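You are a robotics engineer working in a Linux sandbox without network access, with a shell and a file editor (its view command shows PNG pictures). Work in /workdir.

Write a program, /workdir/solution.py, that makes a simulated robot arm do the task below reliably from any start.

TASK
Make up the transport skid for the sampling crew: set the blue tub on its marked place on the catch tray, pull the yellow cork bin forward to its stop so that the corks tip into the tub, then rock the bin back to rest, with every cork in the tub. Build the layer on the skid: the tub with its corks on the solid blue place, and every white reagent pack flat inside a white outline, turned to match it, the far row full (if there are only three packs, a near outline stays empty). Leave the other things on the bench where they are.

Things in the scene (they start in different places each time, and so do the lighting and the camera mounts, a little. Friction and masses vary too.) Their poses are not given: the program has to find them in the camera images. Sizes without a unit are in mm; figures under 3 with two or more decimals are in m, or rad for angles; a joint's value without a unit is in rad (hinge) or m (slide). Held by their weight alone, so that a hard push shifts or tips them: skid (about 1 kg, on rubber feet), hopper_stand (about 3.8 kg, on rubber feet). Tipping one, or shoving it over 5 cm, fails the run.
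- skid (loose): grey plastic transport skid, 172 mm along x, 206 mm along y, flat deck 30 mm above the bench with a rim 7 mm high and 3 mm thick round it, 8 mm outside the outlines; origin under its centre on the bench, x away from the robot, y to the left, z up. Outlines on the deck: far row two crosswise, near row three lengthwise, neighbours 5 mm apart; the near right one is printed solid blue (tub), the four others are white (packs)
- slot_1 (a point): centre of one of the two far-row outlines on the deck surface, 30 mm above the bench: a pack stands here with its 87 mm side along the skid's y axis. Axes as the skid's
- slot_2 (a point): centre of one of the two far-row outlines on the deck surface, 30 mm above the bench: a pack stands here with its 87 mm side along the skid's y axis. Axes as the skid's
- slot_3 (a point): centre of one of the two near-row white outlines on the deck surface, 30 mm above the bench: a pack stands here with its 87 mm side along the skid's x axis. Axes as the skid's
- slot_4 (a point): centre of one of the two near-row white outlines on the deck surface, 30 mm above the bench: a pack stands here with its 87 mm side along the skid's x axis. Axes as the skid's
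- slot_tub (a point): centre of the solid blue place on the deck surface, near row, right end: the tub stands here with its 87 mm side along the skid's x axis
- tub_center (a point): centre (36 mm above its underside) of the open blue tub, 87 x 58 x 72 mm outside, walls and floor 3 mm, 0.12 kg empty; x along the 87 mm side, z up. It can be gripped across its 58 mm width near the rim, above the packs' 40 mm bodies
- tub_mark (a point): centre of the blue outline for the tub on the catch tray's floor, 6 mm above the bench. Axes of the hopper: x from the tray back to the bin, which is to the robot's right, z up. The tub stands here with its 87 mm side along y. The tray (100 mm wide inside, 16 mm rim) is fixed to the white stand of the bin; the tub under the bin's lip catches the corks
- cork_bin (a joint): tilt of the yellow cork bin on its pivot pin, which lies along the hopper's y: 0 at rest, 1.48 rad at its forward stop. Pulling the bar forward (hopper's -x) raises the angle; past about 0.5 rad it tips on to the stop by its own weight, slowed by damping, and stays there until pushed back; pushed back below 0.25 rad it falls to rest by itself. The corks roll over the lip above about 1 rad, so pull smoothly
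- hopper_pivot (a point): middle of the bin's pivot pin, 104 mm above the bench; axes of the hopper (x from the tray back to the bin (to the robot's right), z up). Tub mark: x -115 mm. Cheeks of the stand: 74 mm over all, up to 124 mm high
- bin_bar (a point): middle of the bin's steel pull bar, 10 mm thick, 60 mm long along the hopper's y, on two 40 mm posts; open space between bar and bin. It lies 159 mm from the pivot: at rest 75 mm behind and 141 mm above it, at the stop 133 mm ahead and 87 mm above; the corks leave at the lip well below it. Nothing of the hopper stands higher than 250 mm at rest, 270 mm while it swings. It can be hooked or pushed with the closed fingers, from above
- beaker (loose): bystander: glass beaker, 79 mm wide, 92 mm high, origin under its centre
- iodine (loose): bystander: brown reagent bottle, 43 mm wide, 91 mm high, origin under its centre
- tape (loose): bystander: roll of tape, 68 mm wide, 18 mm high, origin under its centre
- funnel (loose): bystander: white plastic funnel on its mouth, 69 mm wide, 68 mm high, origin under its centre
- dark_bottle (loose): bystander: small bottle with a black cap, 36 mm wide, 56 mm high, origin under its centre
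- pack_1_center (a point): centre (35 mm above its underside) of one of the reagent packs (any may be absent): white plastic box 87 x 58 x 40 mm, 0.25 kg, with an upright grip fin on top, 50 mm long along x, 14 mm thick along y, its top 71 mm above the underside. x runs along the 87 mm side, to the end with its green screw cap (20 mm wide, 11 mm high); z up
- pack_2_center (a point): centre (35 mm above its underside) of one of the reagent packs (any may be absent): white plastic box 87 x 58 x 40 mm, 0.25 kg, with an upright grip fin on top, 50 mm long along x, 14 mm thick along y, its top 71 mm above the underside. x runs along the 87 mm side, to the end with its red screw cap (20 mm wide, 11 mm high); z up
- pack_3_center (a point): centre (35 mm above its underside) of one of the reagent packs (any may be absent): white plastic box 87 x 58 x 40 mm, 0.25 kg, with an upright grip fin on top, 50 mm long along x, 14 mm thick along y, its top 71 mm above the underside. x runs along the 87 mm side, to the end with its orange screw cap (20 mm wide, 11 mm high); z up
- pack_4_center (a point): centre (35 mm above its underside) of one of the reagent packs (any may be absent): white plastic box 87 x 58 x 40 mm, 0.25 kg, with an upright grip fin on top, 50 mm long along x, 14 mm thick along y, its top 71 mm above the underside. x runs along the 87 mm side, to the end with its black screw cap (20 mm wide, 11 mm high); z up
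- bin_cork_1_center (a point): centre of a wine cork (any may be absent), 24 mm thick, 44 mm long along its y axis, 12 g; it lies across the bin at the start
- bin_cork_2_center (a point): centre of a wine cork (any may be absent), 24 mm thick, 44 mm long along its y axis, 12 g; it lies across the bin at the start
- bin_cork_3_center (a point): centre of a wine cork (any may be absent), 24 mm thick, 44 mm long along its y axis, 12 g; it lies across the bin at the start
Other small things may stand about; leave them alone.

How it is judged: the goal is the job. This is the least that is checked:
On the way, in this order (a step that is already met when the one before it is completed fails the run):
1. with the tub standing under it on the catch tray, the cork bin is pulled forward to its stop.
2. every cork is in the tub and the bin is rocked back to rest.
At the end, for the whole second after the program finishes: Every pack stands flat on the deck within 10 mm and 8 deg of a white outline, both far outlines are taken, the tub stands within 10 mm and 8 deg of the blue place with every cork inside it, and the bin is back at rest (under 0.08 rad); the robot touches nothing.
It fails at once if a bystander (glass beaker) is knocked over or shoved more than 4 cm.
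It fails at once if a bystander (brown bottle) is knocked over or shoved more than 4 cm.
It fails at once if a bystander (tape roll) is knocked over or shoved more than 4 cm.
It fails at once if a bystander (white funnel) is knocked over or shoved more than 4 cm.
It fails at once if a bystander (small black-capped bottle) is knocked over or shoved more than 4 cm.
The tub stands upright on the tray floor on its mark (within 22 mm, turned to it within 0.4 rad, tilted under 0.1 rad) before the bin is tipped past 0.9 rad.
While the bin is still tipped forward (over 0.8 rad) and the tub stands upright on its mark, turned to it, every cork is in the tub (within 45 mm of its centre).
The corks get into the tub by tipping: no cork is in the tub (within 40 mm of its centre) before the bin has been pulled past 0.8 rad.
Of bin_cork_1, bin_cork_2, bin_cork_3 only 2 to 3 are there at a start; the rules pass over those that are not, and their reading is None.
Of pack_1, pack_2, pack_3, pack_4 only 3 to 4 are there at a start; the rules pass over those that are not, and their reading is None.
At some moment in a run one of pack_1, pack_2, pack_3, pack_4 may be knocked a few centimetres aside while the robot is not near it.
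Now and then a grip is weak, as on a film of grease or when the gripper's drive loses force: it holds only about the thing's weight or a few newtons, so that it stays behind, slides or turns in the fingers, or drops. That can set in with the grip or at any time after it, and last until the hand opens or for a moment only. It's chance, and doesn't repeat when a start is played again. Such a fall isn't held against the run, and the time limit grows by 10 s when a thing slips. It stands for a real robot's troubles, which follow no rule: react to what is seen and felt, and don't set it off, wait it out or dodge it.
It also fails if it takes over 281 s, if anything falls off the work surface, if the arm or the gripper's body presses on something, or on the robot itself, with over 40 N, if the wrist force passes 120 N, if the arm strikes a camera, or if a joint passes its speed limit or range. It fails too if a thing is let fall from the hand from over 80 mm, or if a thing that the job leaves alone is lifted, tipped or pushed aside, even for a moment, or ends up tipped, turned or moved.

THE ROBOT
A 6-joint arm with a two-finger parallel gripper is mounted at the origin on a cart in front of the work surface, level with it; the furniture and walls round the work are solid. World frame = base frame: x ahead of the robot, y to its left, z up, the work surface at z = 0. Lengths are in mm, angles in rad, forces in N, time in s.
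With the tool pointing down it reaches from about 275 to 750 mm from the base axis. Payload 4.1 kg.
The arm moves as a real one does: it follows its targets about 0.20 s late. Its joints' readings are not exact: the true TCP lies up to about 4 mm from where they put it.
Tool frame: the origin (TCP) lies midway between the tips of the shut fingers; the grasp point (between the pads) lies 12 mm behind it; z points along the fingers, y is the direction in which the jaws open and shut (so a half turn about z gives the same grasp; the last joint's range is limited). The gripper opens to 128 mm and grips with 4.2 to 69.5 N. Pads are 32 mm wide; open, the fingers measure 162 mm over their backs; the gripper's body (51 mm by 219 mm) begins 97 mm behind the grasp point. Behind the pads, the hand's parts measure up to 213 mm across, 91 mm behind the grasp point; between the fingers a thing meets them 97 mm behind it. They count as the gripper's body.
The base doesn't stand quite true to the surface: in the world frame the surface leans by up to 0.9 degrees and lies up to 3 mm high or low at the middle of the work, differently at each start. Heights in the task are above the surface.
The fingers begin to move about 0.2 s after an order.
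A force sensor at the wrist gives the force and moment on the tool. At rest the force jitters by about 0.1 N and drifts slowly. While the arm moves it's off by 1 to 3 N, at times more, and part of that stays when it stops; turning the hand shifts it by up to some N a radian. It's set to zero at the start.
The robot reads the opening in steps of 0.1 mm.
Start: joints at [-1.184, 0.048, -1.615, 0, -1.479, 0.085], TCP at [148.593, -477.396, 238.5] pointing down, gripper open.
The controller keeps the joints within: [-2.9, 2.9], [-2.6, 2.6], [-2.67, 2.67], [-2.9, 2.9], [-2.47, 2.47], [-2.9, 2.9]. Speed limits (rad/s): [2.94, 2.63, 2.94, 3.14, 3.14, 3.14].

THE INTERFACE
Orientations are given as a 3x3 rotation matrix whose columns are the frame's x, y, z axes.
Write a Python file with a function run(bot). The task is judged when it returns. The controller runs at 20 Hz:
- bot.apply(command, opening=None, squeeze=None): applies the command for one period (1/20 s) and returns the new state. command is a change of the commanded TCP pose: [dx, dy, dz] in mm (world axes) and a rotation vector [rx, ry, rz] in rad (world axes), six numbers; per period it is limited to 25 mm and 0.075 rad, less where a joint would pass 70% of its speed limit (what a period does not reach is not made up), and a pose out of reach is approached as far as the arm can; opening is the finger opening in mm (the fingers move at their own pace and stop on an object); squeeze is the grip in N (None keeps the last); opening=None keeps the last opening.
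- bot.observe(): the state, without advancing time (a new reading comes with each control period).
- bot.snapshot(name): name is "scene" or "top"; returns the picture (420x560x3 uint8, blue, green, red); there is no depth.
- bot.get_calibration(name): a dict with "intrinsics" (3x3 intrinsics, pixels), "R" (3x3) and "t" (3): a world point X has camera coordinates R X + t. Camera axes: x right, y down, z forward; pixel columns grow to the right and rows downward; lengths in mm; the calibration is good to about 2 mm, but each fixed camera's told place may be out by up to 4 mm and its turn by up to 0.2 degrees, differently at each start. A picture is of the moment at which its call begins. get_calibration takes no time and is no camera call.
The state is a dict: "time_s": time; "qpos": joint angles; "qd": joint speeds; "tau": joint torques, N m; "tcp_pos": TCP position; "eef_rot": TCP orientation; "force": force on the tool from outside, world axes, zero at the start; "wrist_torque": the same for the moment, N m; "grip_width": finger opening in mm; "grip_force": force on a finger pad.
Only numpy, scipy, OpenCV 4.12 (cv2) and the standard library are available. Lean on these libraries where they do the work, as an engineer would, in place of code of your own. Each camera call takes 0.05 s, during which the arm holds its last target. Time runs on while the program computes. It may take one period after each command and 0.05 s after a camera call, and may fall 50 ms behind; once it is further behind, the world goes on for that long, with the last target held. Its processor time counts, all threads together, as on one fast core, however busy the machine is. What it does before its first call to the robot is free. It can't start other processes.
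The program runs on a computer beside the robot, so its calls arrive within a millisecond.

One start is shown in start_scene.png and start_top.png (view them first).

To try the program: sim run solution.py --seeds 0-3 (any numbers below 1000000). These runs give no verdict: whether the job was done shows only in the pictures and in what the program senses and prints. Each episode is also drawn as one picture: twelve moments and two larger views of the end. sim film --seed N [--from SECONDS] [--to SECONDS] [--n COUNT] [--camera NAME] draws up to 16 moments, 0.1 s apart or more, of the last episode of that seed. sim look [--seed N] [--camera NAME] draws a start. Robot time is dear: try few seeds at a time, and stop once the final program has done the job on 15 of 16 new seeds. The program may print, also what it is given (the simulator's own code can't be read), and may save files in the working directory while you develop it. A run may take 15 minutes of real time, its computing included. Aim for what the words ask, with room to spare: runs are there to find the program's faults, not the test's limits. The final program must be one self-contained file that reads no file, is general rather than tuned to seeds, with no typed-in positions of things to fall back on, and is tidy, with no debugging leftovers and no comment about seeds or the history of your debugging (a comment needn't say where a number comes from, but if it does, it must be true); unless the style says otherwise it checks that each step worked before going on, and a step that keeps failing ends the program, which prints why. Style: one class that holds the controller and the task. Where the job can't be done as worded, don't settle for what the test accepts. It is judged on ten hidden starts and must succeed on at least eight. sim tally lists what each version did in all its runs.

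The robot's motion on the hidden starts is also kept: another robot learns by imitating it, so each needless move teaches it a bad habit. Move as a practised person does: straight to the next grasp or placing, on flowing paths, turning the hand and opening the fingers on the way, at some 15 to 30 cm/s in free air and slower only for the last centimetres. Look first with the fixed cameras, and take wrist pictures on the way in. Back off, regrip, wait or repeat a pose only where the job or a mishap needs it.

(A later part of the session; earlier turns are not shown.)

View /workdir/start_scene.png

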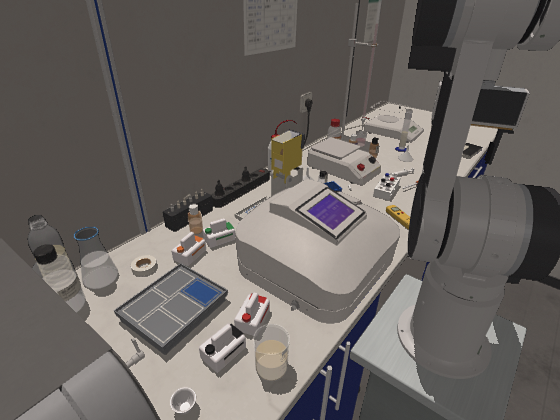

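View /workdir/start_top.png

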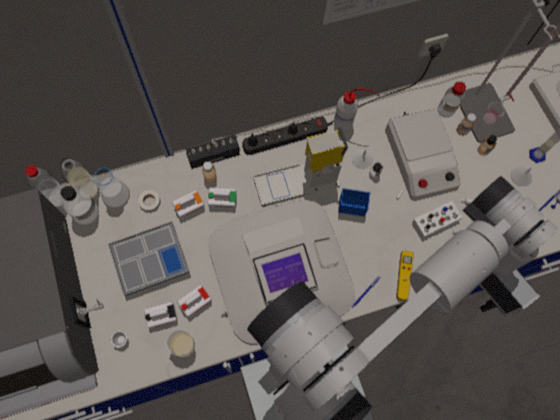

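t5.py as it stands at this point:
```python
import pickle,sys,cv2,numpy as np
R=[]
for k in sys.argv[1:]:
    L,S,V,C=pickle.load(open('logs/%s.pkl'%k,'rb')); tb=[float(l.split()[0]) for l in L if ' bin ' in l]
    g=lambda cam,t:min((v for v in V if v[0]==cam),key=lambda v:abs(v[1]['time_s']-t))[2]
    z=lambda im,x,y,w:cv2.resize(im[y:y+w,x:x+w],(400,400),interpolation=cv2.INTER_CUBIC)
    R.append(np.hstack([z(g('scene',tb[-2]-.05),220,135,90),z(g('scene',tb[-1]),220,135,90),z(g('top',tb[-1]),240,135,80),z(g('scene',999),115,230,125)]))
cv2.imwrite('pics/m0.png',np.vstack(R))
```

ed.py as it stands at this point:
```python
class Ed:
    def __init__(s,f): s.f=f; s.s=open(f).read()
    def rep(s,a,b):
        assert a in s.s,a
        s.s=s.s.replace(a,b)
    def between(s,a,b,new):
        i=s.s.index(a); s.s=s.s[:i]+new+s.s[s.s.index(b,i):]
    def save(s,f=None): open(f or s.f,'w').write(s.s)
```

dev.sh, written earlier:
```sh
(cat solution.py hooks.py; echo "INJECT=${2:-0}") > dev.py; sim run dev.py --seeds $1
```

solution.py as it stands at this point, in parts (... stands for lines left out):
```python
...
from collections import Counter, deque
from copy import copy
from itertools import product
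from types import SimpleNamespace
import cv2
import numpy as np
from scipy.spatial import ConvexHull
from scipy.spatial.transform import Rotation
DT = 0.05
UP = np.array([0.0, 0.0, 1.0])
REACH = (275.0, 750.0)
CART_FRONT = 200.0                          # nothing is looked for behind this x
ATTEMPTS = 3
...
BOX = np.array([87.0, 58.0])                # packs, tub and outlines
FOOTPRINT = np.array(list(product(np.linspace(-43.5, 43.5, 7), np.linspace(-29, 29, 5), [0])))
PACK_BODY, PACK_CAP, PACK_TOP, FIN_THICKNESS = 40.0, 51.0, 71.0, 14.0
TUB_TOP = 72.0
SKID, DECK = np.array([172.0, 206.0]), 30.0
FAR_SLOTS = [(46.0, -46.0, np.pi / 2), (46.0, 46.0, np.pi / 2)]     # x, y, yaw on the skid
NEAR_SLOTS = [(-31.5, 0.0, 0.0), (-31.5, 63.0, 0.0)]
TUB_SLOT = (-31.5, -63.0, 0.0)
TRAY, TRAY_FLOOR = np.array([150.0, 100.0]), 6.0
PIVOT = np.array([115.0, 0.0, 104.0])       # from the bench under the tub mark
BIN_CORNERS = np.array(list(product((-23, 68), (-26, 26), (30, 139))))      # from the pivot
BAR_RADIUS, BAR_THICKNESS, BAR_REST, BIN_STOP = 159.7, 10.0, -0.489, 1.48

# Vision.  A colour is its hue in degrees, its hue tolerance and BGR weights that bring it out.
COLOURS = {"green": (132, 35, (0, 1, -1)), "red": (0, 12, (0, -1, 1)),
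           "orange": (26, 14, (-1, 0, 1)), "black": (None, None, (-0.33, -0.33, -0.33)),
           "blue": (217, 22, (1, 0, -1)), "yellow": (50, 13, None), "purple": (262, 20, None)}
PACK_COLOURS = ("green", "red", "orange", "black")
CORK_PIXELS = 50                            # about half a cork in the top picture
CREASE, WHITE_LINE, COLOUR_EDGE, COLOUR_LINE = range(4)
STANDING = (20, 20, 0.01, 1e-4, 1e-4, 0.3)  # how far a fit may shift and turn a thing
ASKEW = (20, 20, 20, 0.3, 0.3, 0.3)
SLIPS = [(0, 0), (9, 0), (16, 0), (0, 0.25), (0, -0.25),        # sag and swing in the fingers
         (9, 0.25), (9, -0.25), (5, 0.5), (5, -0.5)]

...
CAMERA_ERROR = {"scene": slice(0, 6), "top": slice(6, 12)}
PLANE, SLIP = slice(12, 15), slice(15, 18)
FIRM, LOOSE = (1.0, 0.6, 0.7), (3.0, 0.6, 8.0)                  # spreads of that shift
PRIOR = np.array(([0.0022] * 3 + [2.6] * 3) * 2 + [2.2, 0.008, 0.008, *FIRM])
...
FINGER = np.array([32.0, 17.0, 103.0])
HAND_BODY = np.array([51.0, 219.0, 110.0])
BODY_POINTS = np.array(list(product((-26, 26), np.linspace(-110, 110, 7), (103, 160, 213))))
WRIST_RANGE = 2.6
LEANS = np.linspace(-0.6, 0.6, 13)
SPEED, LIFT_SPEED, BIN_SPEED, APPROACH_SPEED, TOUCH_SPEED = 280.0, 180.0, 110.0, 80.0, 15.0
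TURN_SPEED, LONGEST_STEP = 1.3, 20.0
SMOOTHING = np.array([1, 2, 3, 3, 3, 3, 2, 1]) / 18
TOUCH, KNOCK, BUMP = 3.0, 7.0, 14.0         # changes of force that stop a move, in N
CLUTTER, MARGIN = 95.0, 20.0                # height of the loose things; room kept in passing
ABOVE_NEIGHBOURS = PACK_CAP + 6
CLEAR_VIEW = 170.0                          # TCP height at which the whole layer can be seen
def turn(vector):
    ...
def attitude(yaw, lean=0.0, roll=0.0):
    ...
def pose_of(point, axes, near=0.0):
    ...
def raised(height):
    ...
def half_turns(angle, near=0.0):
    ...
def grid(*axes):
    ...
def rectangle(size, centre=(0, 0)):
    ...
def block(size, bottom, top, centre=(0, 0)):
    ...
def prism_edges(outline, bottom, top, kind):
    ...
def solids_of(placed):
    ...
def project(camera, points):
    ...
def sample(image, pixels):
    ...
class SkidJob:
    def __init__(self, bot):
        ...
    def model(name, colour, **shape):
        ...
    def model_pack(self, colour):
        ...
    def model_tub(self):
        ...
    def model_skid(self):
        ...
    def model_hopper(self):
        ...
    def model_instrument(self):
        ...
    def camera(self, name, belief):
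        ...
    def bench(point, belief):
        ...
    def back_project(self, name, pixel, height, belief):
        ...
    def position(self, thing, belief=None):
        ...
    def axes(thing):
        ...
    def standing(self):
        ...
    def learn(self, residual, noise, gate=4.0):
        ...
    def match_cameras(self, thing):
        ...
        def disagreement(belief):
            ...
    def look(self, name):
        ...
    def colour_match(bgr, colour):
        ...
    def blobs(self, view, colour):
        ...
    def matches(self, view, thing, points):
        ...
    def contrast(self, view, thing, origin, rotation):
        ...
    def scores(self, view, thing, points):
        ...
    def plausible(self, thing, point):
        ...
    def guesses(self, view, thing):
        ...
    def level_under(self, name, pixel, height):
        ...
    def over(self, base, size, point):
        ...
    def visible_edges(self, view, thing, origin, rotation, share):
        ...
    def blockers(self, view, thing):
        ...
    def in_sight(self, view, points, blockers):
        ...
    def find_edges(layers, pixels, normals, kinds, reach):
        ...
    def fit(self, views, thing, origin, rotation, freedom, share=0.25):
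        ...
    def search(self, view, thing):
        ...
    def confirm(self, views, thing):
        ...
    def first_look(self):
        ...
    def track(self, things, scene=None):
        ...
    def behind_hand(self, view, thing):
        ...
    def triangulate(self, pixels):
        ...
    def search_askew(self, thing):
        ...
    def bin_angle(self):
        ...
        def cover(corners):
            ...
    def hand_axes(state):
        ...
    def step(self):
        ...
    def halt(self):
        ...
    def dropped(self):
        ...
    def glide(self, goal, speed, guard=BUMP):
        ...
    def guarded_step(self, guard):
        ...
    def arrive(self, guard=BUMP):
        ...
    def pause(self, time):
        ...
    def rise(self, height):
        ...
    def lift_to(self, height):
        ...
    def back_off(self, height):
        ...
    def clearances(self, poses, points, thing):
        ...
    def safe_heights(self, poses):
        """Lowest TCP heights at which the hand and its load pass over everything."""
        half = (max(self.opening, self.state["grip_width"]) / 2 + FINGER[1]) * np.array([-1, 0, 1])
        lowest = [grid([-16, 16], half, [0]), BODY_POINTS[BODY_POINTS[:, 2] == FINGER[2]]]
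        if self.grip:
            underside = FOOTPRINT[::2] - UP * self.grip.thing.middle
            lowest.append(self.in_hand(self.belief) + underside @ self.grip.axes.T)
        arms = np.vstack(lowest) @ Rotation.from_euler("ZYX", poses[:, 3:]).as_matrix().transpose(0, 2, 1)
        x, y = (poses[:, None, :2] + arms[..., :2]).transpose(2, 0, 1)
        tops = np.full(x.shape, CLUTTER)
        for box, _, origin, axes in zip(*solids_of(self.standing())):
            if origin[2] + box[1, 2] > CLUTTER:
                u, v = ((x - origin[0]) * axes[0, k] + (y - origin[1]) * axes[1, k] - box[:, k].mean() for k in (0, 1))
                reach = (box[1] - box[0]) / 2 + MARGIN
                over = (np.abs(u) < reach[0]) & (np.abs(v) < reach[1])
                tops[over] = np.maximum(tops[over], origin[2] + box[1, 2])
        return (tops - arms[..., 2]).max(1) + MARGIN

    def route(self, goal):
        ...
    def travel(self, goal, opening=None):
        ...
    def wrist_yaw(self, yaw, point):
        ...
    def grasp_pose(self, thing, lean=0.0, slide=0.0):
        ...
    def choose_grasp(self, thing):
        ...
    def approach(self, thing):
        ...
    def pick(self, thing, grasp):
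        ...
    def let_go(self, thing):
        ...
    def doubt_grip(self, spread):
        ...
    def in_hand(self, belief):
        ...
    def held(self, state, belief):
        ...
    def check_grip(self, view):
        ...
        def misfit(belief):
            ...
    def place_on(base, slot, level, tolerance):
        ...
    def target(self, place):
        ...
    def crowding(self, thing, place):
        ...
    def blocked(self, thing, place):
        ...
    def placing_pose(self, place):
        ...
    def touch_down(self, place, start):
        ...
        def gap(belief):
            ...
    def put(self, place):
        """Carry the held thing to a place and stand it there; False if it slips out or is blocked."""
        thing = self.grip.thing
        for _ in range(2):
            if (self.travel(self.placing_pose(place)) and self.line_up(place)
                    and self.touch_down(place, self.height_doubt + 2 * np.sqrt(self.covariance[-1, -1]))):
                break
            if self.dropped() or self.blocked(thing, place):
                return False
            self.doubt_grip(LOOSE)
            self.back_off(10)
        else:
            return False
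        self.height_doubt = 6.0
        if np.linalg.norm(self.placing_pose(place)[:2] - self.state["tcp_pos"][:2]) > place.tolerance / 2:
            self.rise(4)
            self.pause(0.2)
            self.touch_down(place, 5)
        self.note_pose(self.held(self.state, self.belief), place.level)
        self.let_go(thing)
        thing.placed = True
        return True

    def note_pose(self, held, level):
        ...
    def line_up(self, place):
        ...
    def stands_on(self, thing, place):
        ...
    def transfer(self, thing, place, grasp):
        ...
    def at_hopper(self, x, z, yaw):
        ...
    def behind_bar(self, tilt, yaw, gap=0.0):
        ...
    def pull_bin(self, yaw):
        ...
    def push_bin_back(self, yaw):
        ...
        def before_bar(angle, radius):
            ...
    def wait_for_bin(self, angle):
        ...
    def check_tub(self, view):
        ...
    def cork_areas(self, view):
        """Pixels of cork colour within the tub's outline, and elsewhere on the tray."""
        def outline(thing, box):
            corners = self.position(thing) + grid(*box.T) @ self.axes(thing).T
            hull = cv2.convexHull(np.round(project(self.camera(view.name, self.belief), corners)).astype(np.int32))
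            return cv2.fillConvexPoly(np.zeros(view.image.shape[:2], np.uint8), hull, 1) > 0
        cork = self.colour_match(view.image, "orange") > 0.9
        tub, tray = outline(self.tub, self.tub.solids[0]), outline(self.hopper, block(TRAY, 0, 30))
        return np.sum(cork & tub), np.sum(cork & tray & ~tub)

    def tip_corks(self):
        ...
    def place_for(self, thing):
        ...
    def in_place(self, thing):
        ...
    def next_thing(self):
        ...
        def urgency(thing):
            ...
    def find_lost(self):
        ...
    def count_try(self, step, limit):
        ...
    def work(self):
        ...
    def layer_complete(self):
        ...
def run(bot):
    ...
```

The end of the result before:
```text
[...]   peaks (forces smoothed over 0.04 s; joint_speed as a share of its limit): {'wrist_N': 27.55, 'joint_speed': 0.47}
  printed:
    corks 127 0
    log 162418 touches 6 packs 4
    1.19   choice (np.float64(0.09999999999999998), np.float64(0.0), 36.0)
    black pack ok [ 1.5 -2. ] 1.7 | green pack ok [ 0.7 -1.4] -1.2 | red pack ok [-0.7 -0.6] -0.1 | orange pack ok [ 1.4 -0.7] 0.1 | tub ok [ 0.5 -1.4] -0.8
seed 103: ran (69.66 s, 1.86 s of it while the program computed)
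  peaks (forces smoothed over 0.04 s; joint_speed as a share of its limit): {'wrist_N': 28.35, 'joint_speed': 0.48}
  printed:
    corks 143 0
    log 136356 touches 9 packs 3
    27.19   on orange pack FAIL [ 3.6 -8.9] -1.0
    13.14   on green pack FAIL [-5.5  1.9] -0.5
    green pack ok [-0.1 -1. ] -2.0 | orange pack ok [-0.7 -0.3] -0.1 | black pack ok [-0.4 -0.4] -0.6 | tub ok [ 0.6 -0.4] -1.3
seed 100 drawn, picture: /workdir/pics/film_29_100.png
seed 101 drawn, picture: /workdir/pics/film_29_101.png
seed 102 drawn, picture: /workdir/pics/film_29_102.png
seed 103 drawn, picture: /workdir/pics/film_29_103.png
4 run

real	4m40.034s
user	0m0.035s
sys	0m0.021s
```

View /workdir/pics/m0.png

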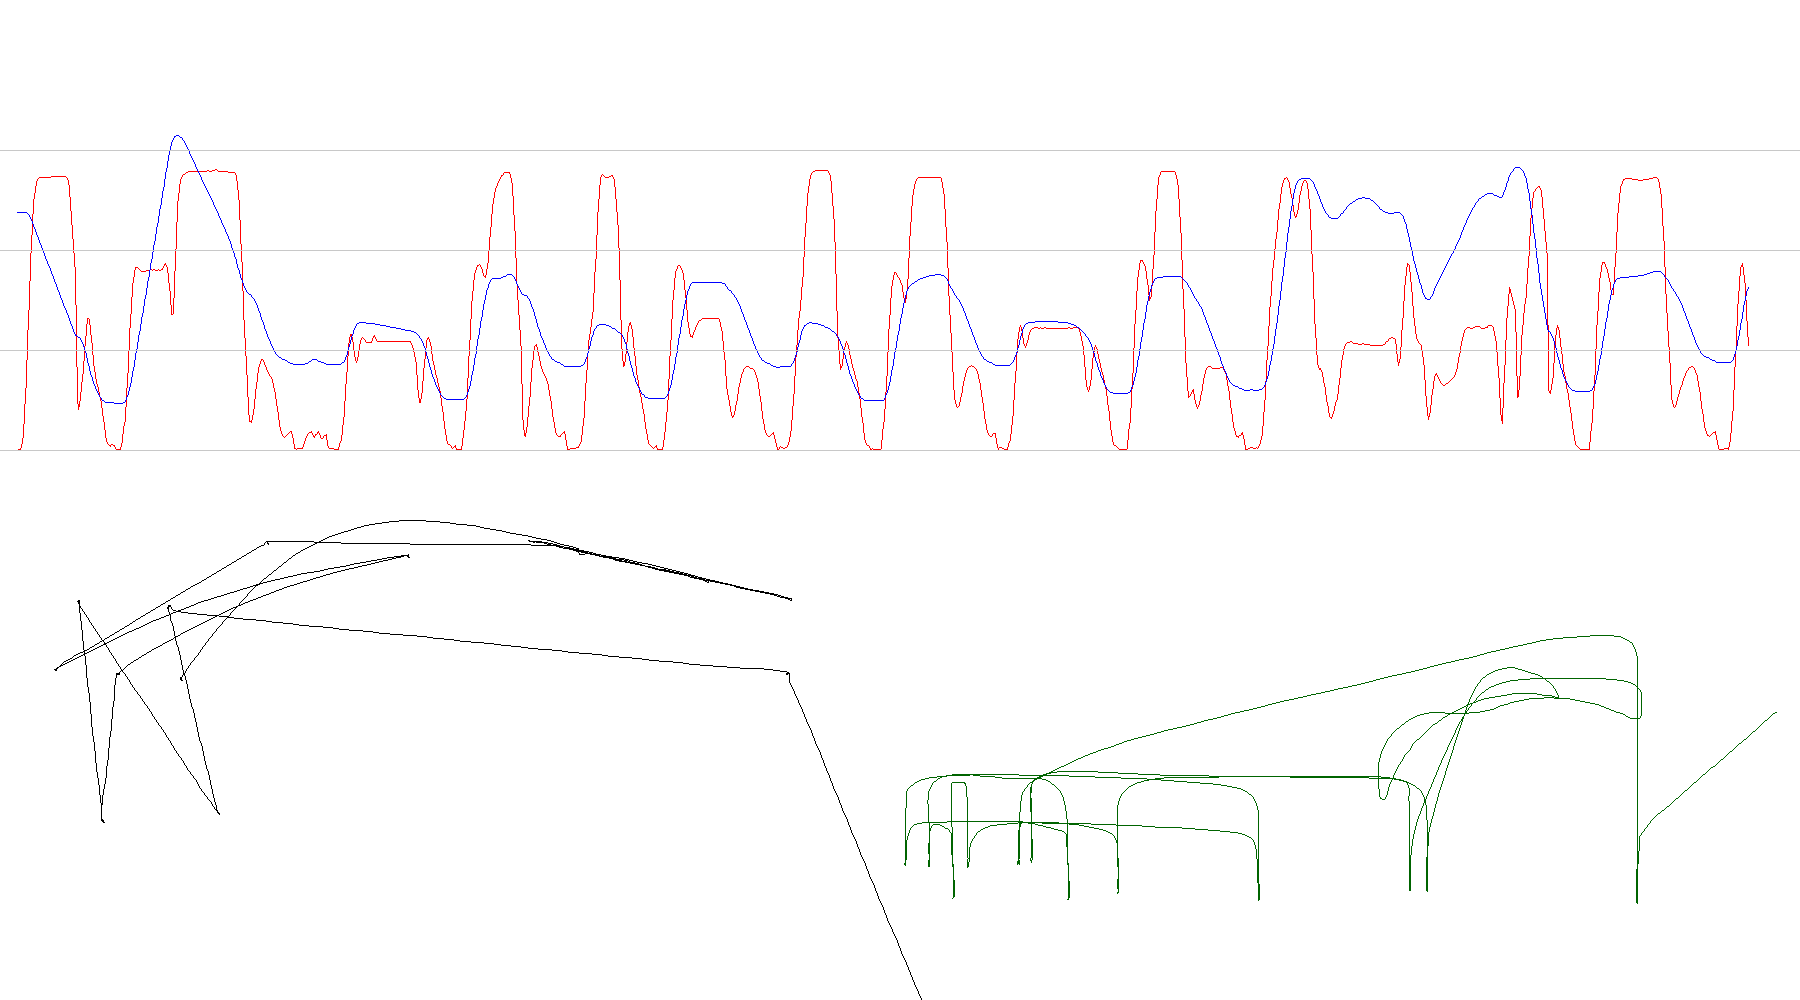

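```bash
cd /workdir; awk '$1>4&&$1<28' logs/136356.txt | grep -E "green|learn|touch|pick"; grep -E "touch|misfit" logs/136356.txt | tail -12; grep -h -E " bin|check_tub" logs/{133654,138908,162418,136356}.txt; python3 t5.py 133654 138908 162418 136356
```

View /workdir/pics/m0.png

```text
4.88    fit ['scene'] green pack [667.9  41.    0.7] yaw 60.5 tilt 0.0 sup 0.81 con 0.88
6.17 pick green pack True [668.4  41.   49.4] [-119.5    0.     0. ] w 13.9 [ 1.2 -0.3 -1.5] clear 18
8.22    fit ['scene'] green pack [592.1 269.5 111.8] yaw 96.0 tilt 0.1 sup 0.69 con 1.00
8.22   learn misfit [-1.1 -0.4]  slip [ 0.9 -0.2  0. ] plane [-0.4  0.1  0. ]
10.28   learn gap [-3.3]  slip [ 0.7 -0.2  0.8] plane [-0.5  0.3 -0.4]
10.28  touch True err [-2.9  1.7 -0.6]
10.68   learn gap [0.3]  slip [ 0.7 -0.2  0.7] plane [-0.5  0.3 -0.4]
10.68  touch True err [-3.3  1.4  0.2]
10.93   on green pack ok [-3.3  1.4] 0.0
11.99   on green pack ok [-3.3  1.4] 0.0
13.14    fit ['scene'] green pack [593.1 278.5  28.2] yaw 96.9 tilt 0.0 sup 0.73 con 0.98
13.14   on green pack FAIL [-5.5  1.9] -0.5
13.29 pick orange pack True [660.4 183.   47.7] [-80.9   0.    0. ] w 13.9 [ 1.1  0.3 -1.6] clear 14
15.34   learn misfit [-1.  -0.5]  slip [ 0.2 -0.2 -0.3] plane [-0.9  0.3 -0.4]
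15.39    fit ['scene'] green pack [594.3 278.   27.7] yaw 95.9 tilt 0.0 sup 0.75 con 1.00
15.39   on green pack FAIL [-5.6  1.4] -1.5
16.94   learn gap [0.9]  slip [ 0.3 -0.2 -0.7] plane [-0.9  0.2 -0.3]
16.94  touch True err [0.5 0.  0.3]
17.14   on green pack FAIL [-5.6  1.4] -1.5
18.04   on green pack FAIL [-5.6  1.4] -1.5
19.09   on green pack FAIL [-5.6  1.4] -1.5
19.24 pick green pack True [594.4 278.4  76.1] [-84.1   0.    0. ] w 13.9 [-0.6 -0.3  2.2] clear 81
20.39    fit ['scene'] green pack [599.3 277.5 107. ] yaw 97.2 tilt 0.1 sup 0.69 con 1.00
20.39   learn misfit [ 0.1 -0.1]  slip [-0.2 -0.  -0.1] plane [-0.9  0.2 -0.3]
21.99   learn gap [-0.3]  slip [-0.2 -0.   0.1] plane [-0.9  0.2 -0.3]
21.99  touch True err [ 0.   0.1 -0.1]
22.19   on green pack ok [0.  0.1] -0.0
23.64   on green pack ok [0.  0.1] -0.0
24.79   on green pack ok [0.  0.1] -0.0
24.94 pick black pack True [361.5 339.5  45.2] [-62.   0.   0.] w 13.9 [ 0.5  1.  -1.3] clear 87
27.19   learn misfit [-0.2 -0.4]  slip [-0.3  0.1 -0.2] plane [-1.1  0.3 -0.3]
27.19   on green pack ok [-0.   0.1] -0.0
20.39   learn misfit [ 0.1 -0.1]  slip [-0.2 -0.  -0.1] plane [-0.9  0.2 -0.3]
21.99  touch True err [ 0.   0.1 -0.1]
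27.19   learn misfit [-0.2 -0.4]  slip [-0.3  0.1 -0.2] plane [-1.1  0.3 -0.3]
28.74  touch True err [ 0.1 -0.   0.1]
33.09   learn misfit [-0.  -0.2]  slip [ 0.1  0.  -0.1] plane [-1.1  0.3 -0.3]
34.69  touch True err [-0.   0.2 -0.1]
42.41   learn misfit [ 0.3 -0.7]  slip [ 0.2  0.  -0.2] plane [-1.4  0.4 -0.2]
44.11  touch True err [ 0.5 -0.4  0.6]
57.41   learn misfit [ 0.1 -0. ]  slip [ 0.1 -0.   0. ] plane [-1.5  0.6 -0.2]
59.06  touch True err [-0.   0.1 -0.1]
65.36   learn misfit [-0.2  0.1]  slip [-0.2  0.   0. ] plane [-1.5  0.6 -0.2]
66.91  touch True err [ 0.7 -0.4  0.5]
45.43 check_tub True
47.98   bin 1.32
51.98   bin -0.00
51.98 check_tub True
35.07 check_tub True
37.62   bin 1.35
41.62   bin -0.05
41.62 check_tub True
41.42 check_tub True
43.97   bin 1.40
47.97   bin -0.03
47.97 check_tub True
46.46 check_tub True
49.01   bin 1.42
53.01   bin -0.03
53.01 check_tub True
```

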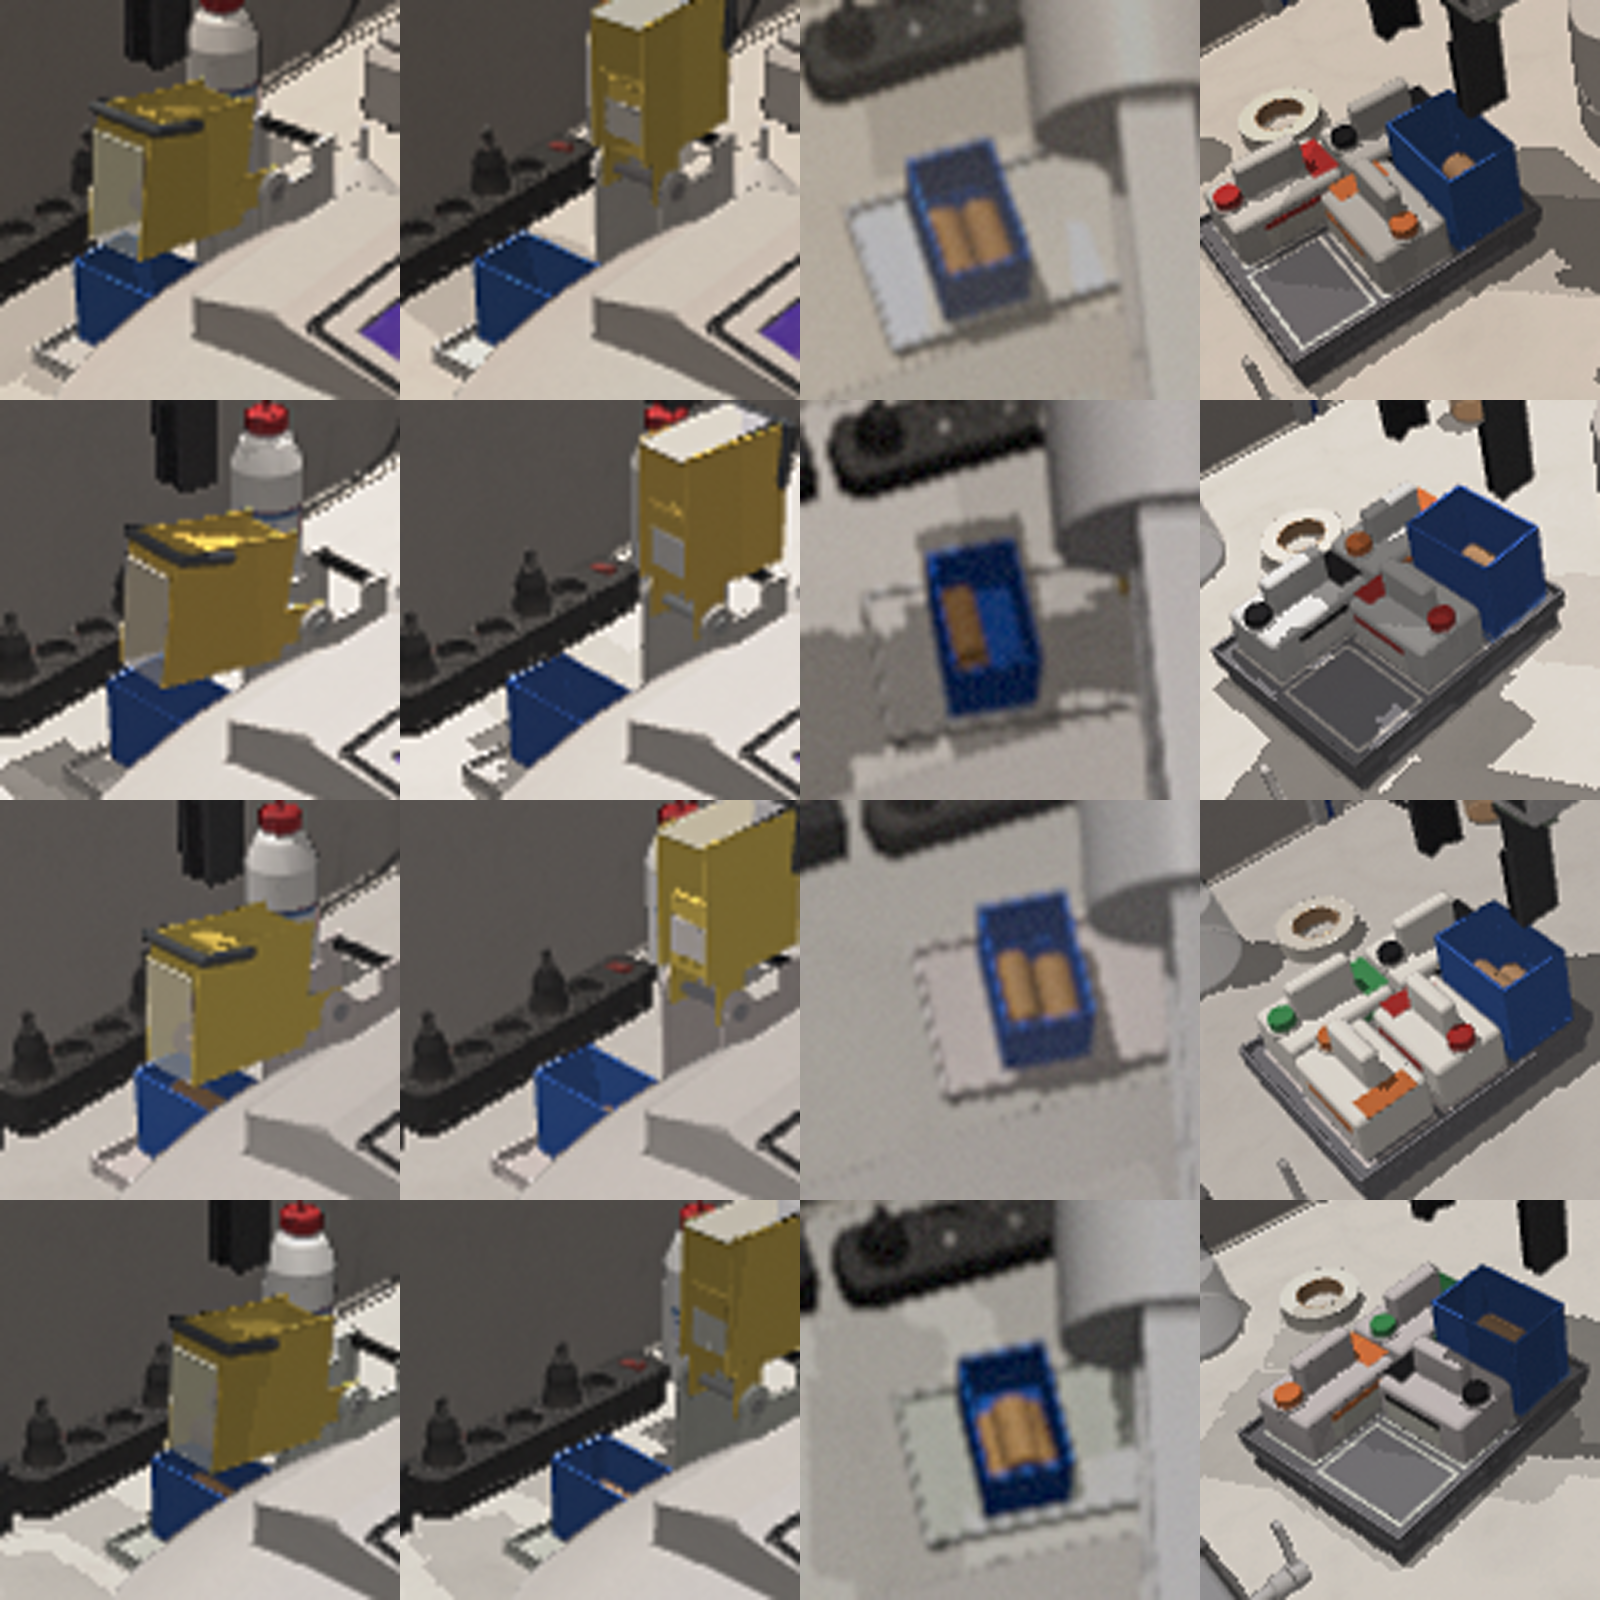

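```bash
cd /workdir; python3 - <<'E'
import pickle,cv2,numpy as np
z=lambda im,x,y,w:cv2.resize(im[y:y+w,x:x+w],(540,540),interpolation=cv2.INTER_CUBIC)
R=[]
for k in ('138908','148448'):
    L,S,V,C=pickle.load(open('logs/%s.pkl'%k,'rb')); tb=[float(l.split()[0]) for l in L if ' bin ' in l]; print(tb)
    g=lambda cam,t:min((v for v in V if v[0]==cam),key=lambda v:abs(v[1]['time_s']-t))[2]
    R.append(np.hstack([cv2.convertScaleAbs(z(g('top',tb[-1]),252,155,50),alpha=1.6),cv2.convertScaleAbs(z(g('scene',tb[-2]),228,160,65),alpha=1.5),z(g('scene',999),180,245,60)]))
f=cv2.imread('pics/film_25_14.png'); R[1][:,1080:]=z(f[675:],225,150,90)
cv2.imwrite('pics/m0.png',np.vstack(R))
E
sim film --seed 101 --from 36.9 --to 38.0 --n 12 --camera scene
```

View /workdir/pics/m0.png

```text
[37.62, 41.62]
[44.26, 48.26]
picture: /workdir/pics/part_1_101.png
```

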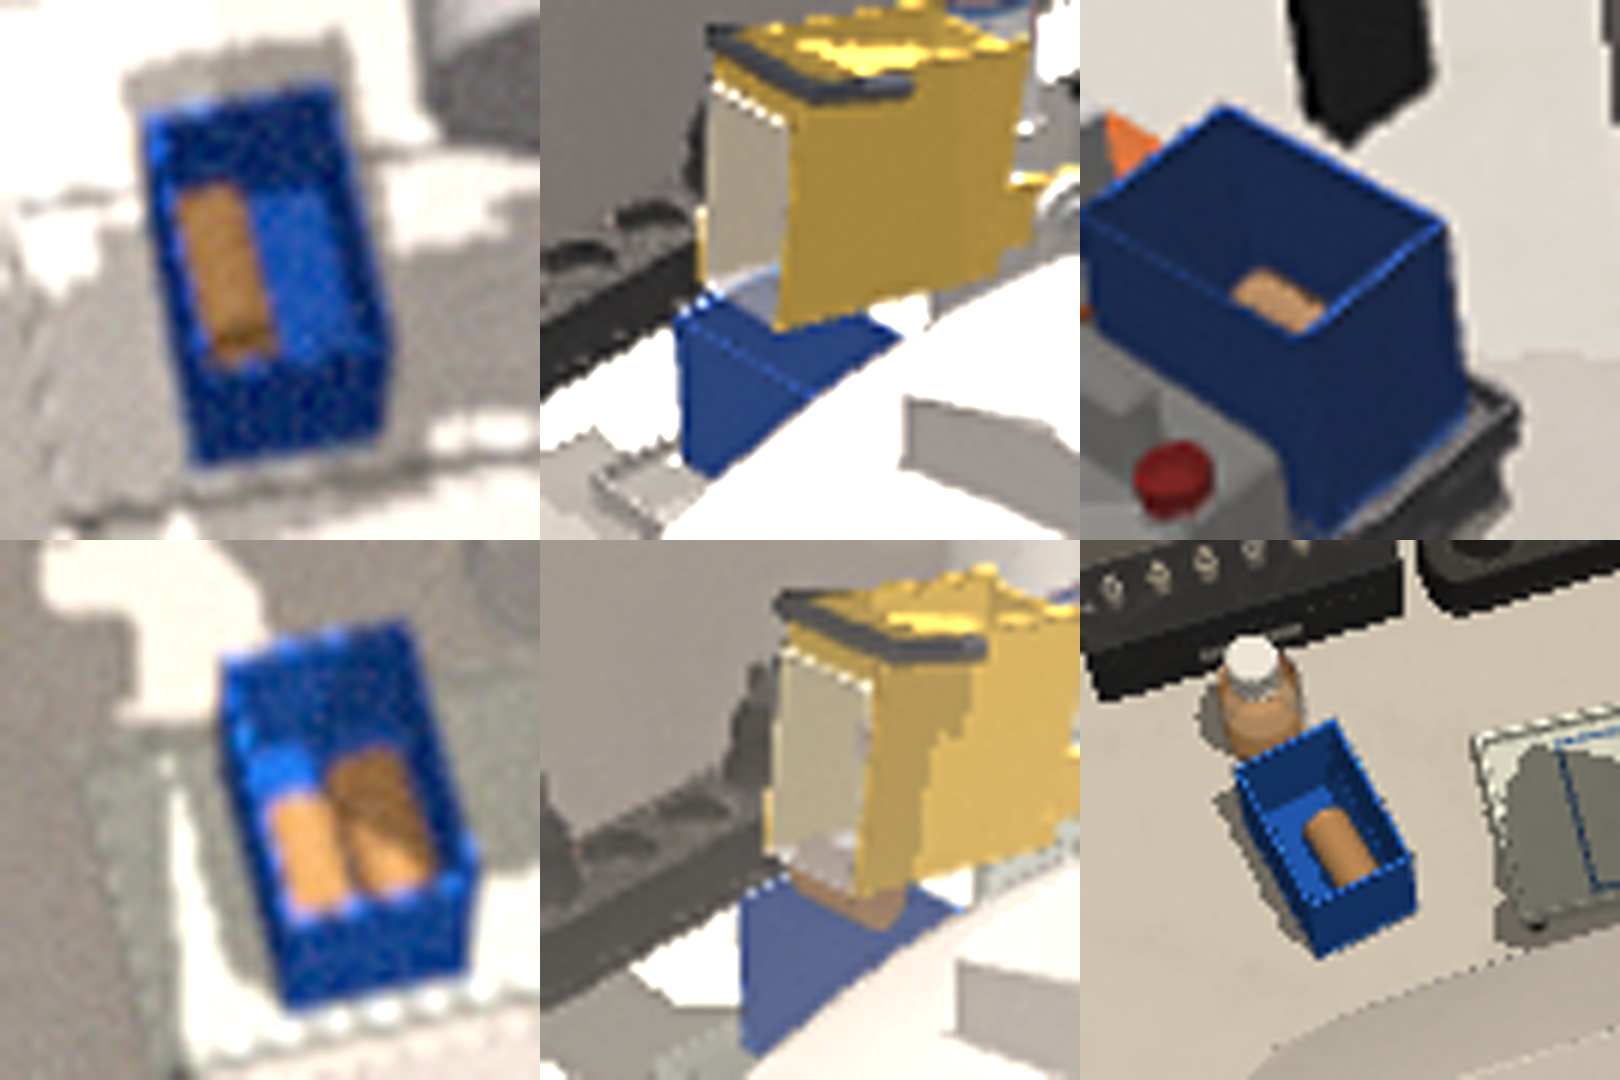

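```bash
cd /workdir; python3 - <<'E'
import cv2,numpy as np
f=cv2.imread('pics/part_1_101.png'); print(f.shape); nc=4 if f.shape[1]/f.shape[0]>1.5 else 3; w=f.shape[1]//nc; h=w*3//4; s=w/560
T=[cv2.resize(f[(i//nc)*h:,(i%nc)*w:][int(145*s):int(225*s),int(225*s):int(305*s)],(400,400),interpolation=cv2.INTER_CUBIC) for i in range(12)]
g=cv2.imread('pics/film_29_101.png'); T[-1]=cv2.resize(g[675+255:675+335,600+185:600+265],(400,400),interpolation=cv2.INTER_CUBIC)
cv2.imwrite('pics/m0.png',np.vstack([np.hstack(T[i:i+4]) for i in (0,4,8)]))
from ed import Ed
e=Ed('solution.py')
e.rep('''            self.rise(4)
            self.pause(0.2)
            self.touch_down(place, 5)
''','''            self.glide(self.placing_pose(place) + raised(3), SPEED, np.inf)
            self.back_off(0.5)
            self.touch_down(place, 3)
''')
e.rep('''        self.height_doubt = 6.0
''','''        self.height_doubt = 6.0
        # The touch fixes the height, and with it the depth of the camera's view: correct for that.
''')
e.rep('''        cork = self.colour_match(view.image, "orange") > 0.9
''','''        cork = self.colour_match(view.image, "orange")
''')
e.rep("np.sum(cork & tub), np.sum(cork & tray & ~tub)","np.sum(cork[tub] > 0.2), np.sum(cork[tray & ~tub] > 0.7)")
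e.rep("CORK_PIXELS = 50 ","CORK_PIXELS = 45 ")
e.rep("reach = (box[1] - box[0]) / 2 + MARGIN","reach = (box[1] - box[0]) / 2 + 0.8 * MARGIN")
e.save()
E
time sh dev.sh 104-107
```

View /workdir/pics/m0.png

```text
(675, 1200, 3)
seed 104: ran (59.98 s, 1.38 s of it while the program computed)
  peaks (forces smoothed over 0.04 s; joint_speed as a share of its limit): {'wrist_N': 26.47, 'joint_speed': 0.45}
  printed:
    corks 180 0
    log 124895 touches 7 packs 3
    34.22   on red pack FAIL [ 9.6 -4.5] 0.6
    black pack ok [ 4.1 -2.5] -2.4 | orange pack ok [ 3.5 -1.3] 1.8 | red pack ok [-0.7 -0.7] -1.1 | tub ok [ 0.9 -2. ] -0.1
seed 105: ran (67.57 s, 1.22 s of it while the program computed)
  peaks (forces smoothed over 0.04 s; joint_speed as a share of its limit): {'wrist_N': 25.23, 'joint_speed': 0.52}
  printed:
    corks 79 0
    log 178411 touches 8 packs 4
    1.16   learn disagreement [-0.2  9.8] REJECT slip [0. 0. 0.] plane [ 1.1  0.4 -0.6]
    1.16   learn disagreement [-0.8 10.1] REJECT slip [0. 0. 0.] plane [ 1.1  0.4 -0.6]
    36.62   on red pack FAIL [-8.7  2.6] 0.0
    63.17   learn misfit [-2.4  1.8] REJECT slip [0. 0. 0.] plane [-0.  -0.1 -0.1]
    green pack ok [ 1.2 -2.1] -2.2 | black pack ok [ 1.1 -1.4] 0.6 | red pack ok [-0.3 -0.2] 0.4 | orange pack ok [ 0.5 -0.5] 0.2 | tub ok [ 0.7 -2.1] -1.1
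seed 106: ran (57.12 s, 1.62 s of it while the program computed)
  peaks (forces smoothed over 0.04 s; joint_speed as a share of its limit): {'wrist_N': 26.34, 'joint_speed': 0.51}
  printed:
    corks 104 0
    log 107800 touches 6 packs 3
    48.47   choice (np.float64(0.0), np.float64(0.0), 25.0)
    46.57   on green pack FAIL [5.8 1.2] -2.4
    orange pack ok [-2.5 0.5] -0.8 | red pack ok [1. 1.7] 0.3 | green pack ok [-1. -0.3] -1.2 | tub ok [-1.5 -0.6] -0.6
seed 107: ran (49.78 s, 1.32 s of it while the program computed)
  peaks (forces smoothed over 0.04 s; joint_speed as a share of its limit): {'wrist_N': 26.34, 'joint_speed': 0.5}
  printed:
    corks 109 0
    log 129966 touches 5 packs 3
    orange pack ok [-0.4 0.9] 1.0 | red pack ok [ 0.8 -0.8] 0.0 | black pack ok [ 0.7 -0.5] -0.1 | tub ok [ 0.4 -0.7] -0.7
seed 104 drawn, picture: /workdir/pics/film_33_104.png
seed 105 drawn, picture: /workdir/pics/film_33_105.png
seed 106 drawn, picture: /workdir/pics/film_33_106.png
seed 107 drawn, picture: /workdir/pics/film_33_107.png
4 run

real	3m53.078s
user	0m0.032s
sys	0m0.040s
```

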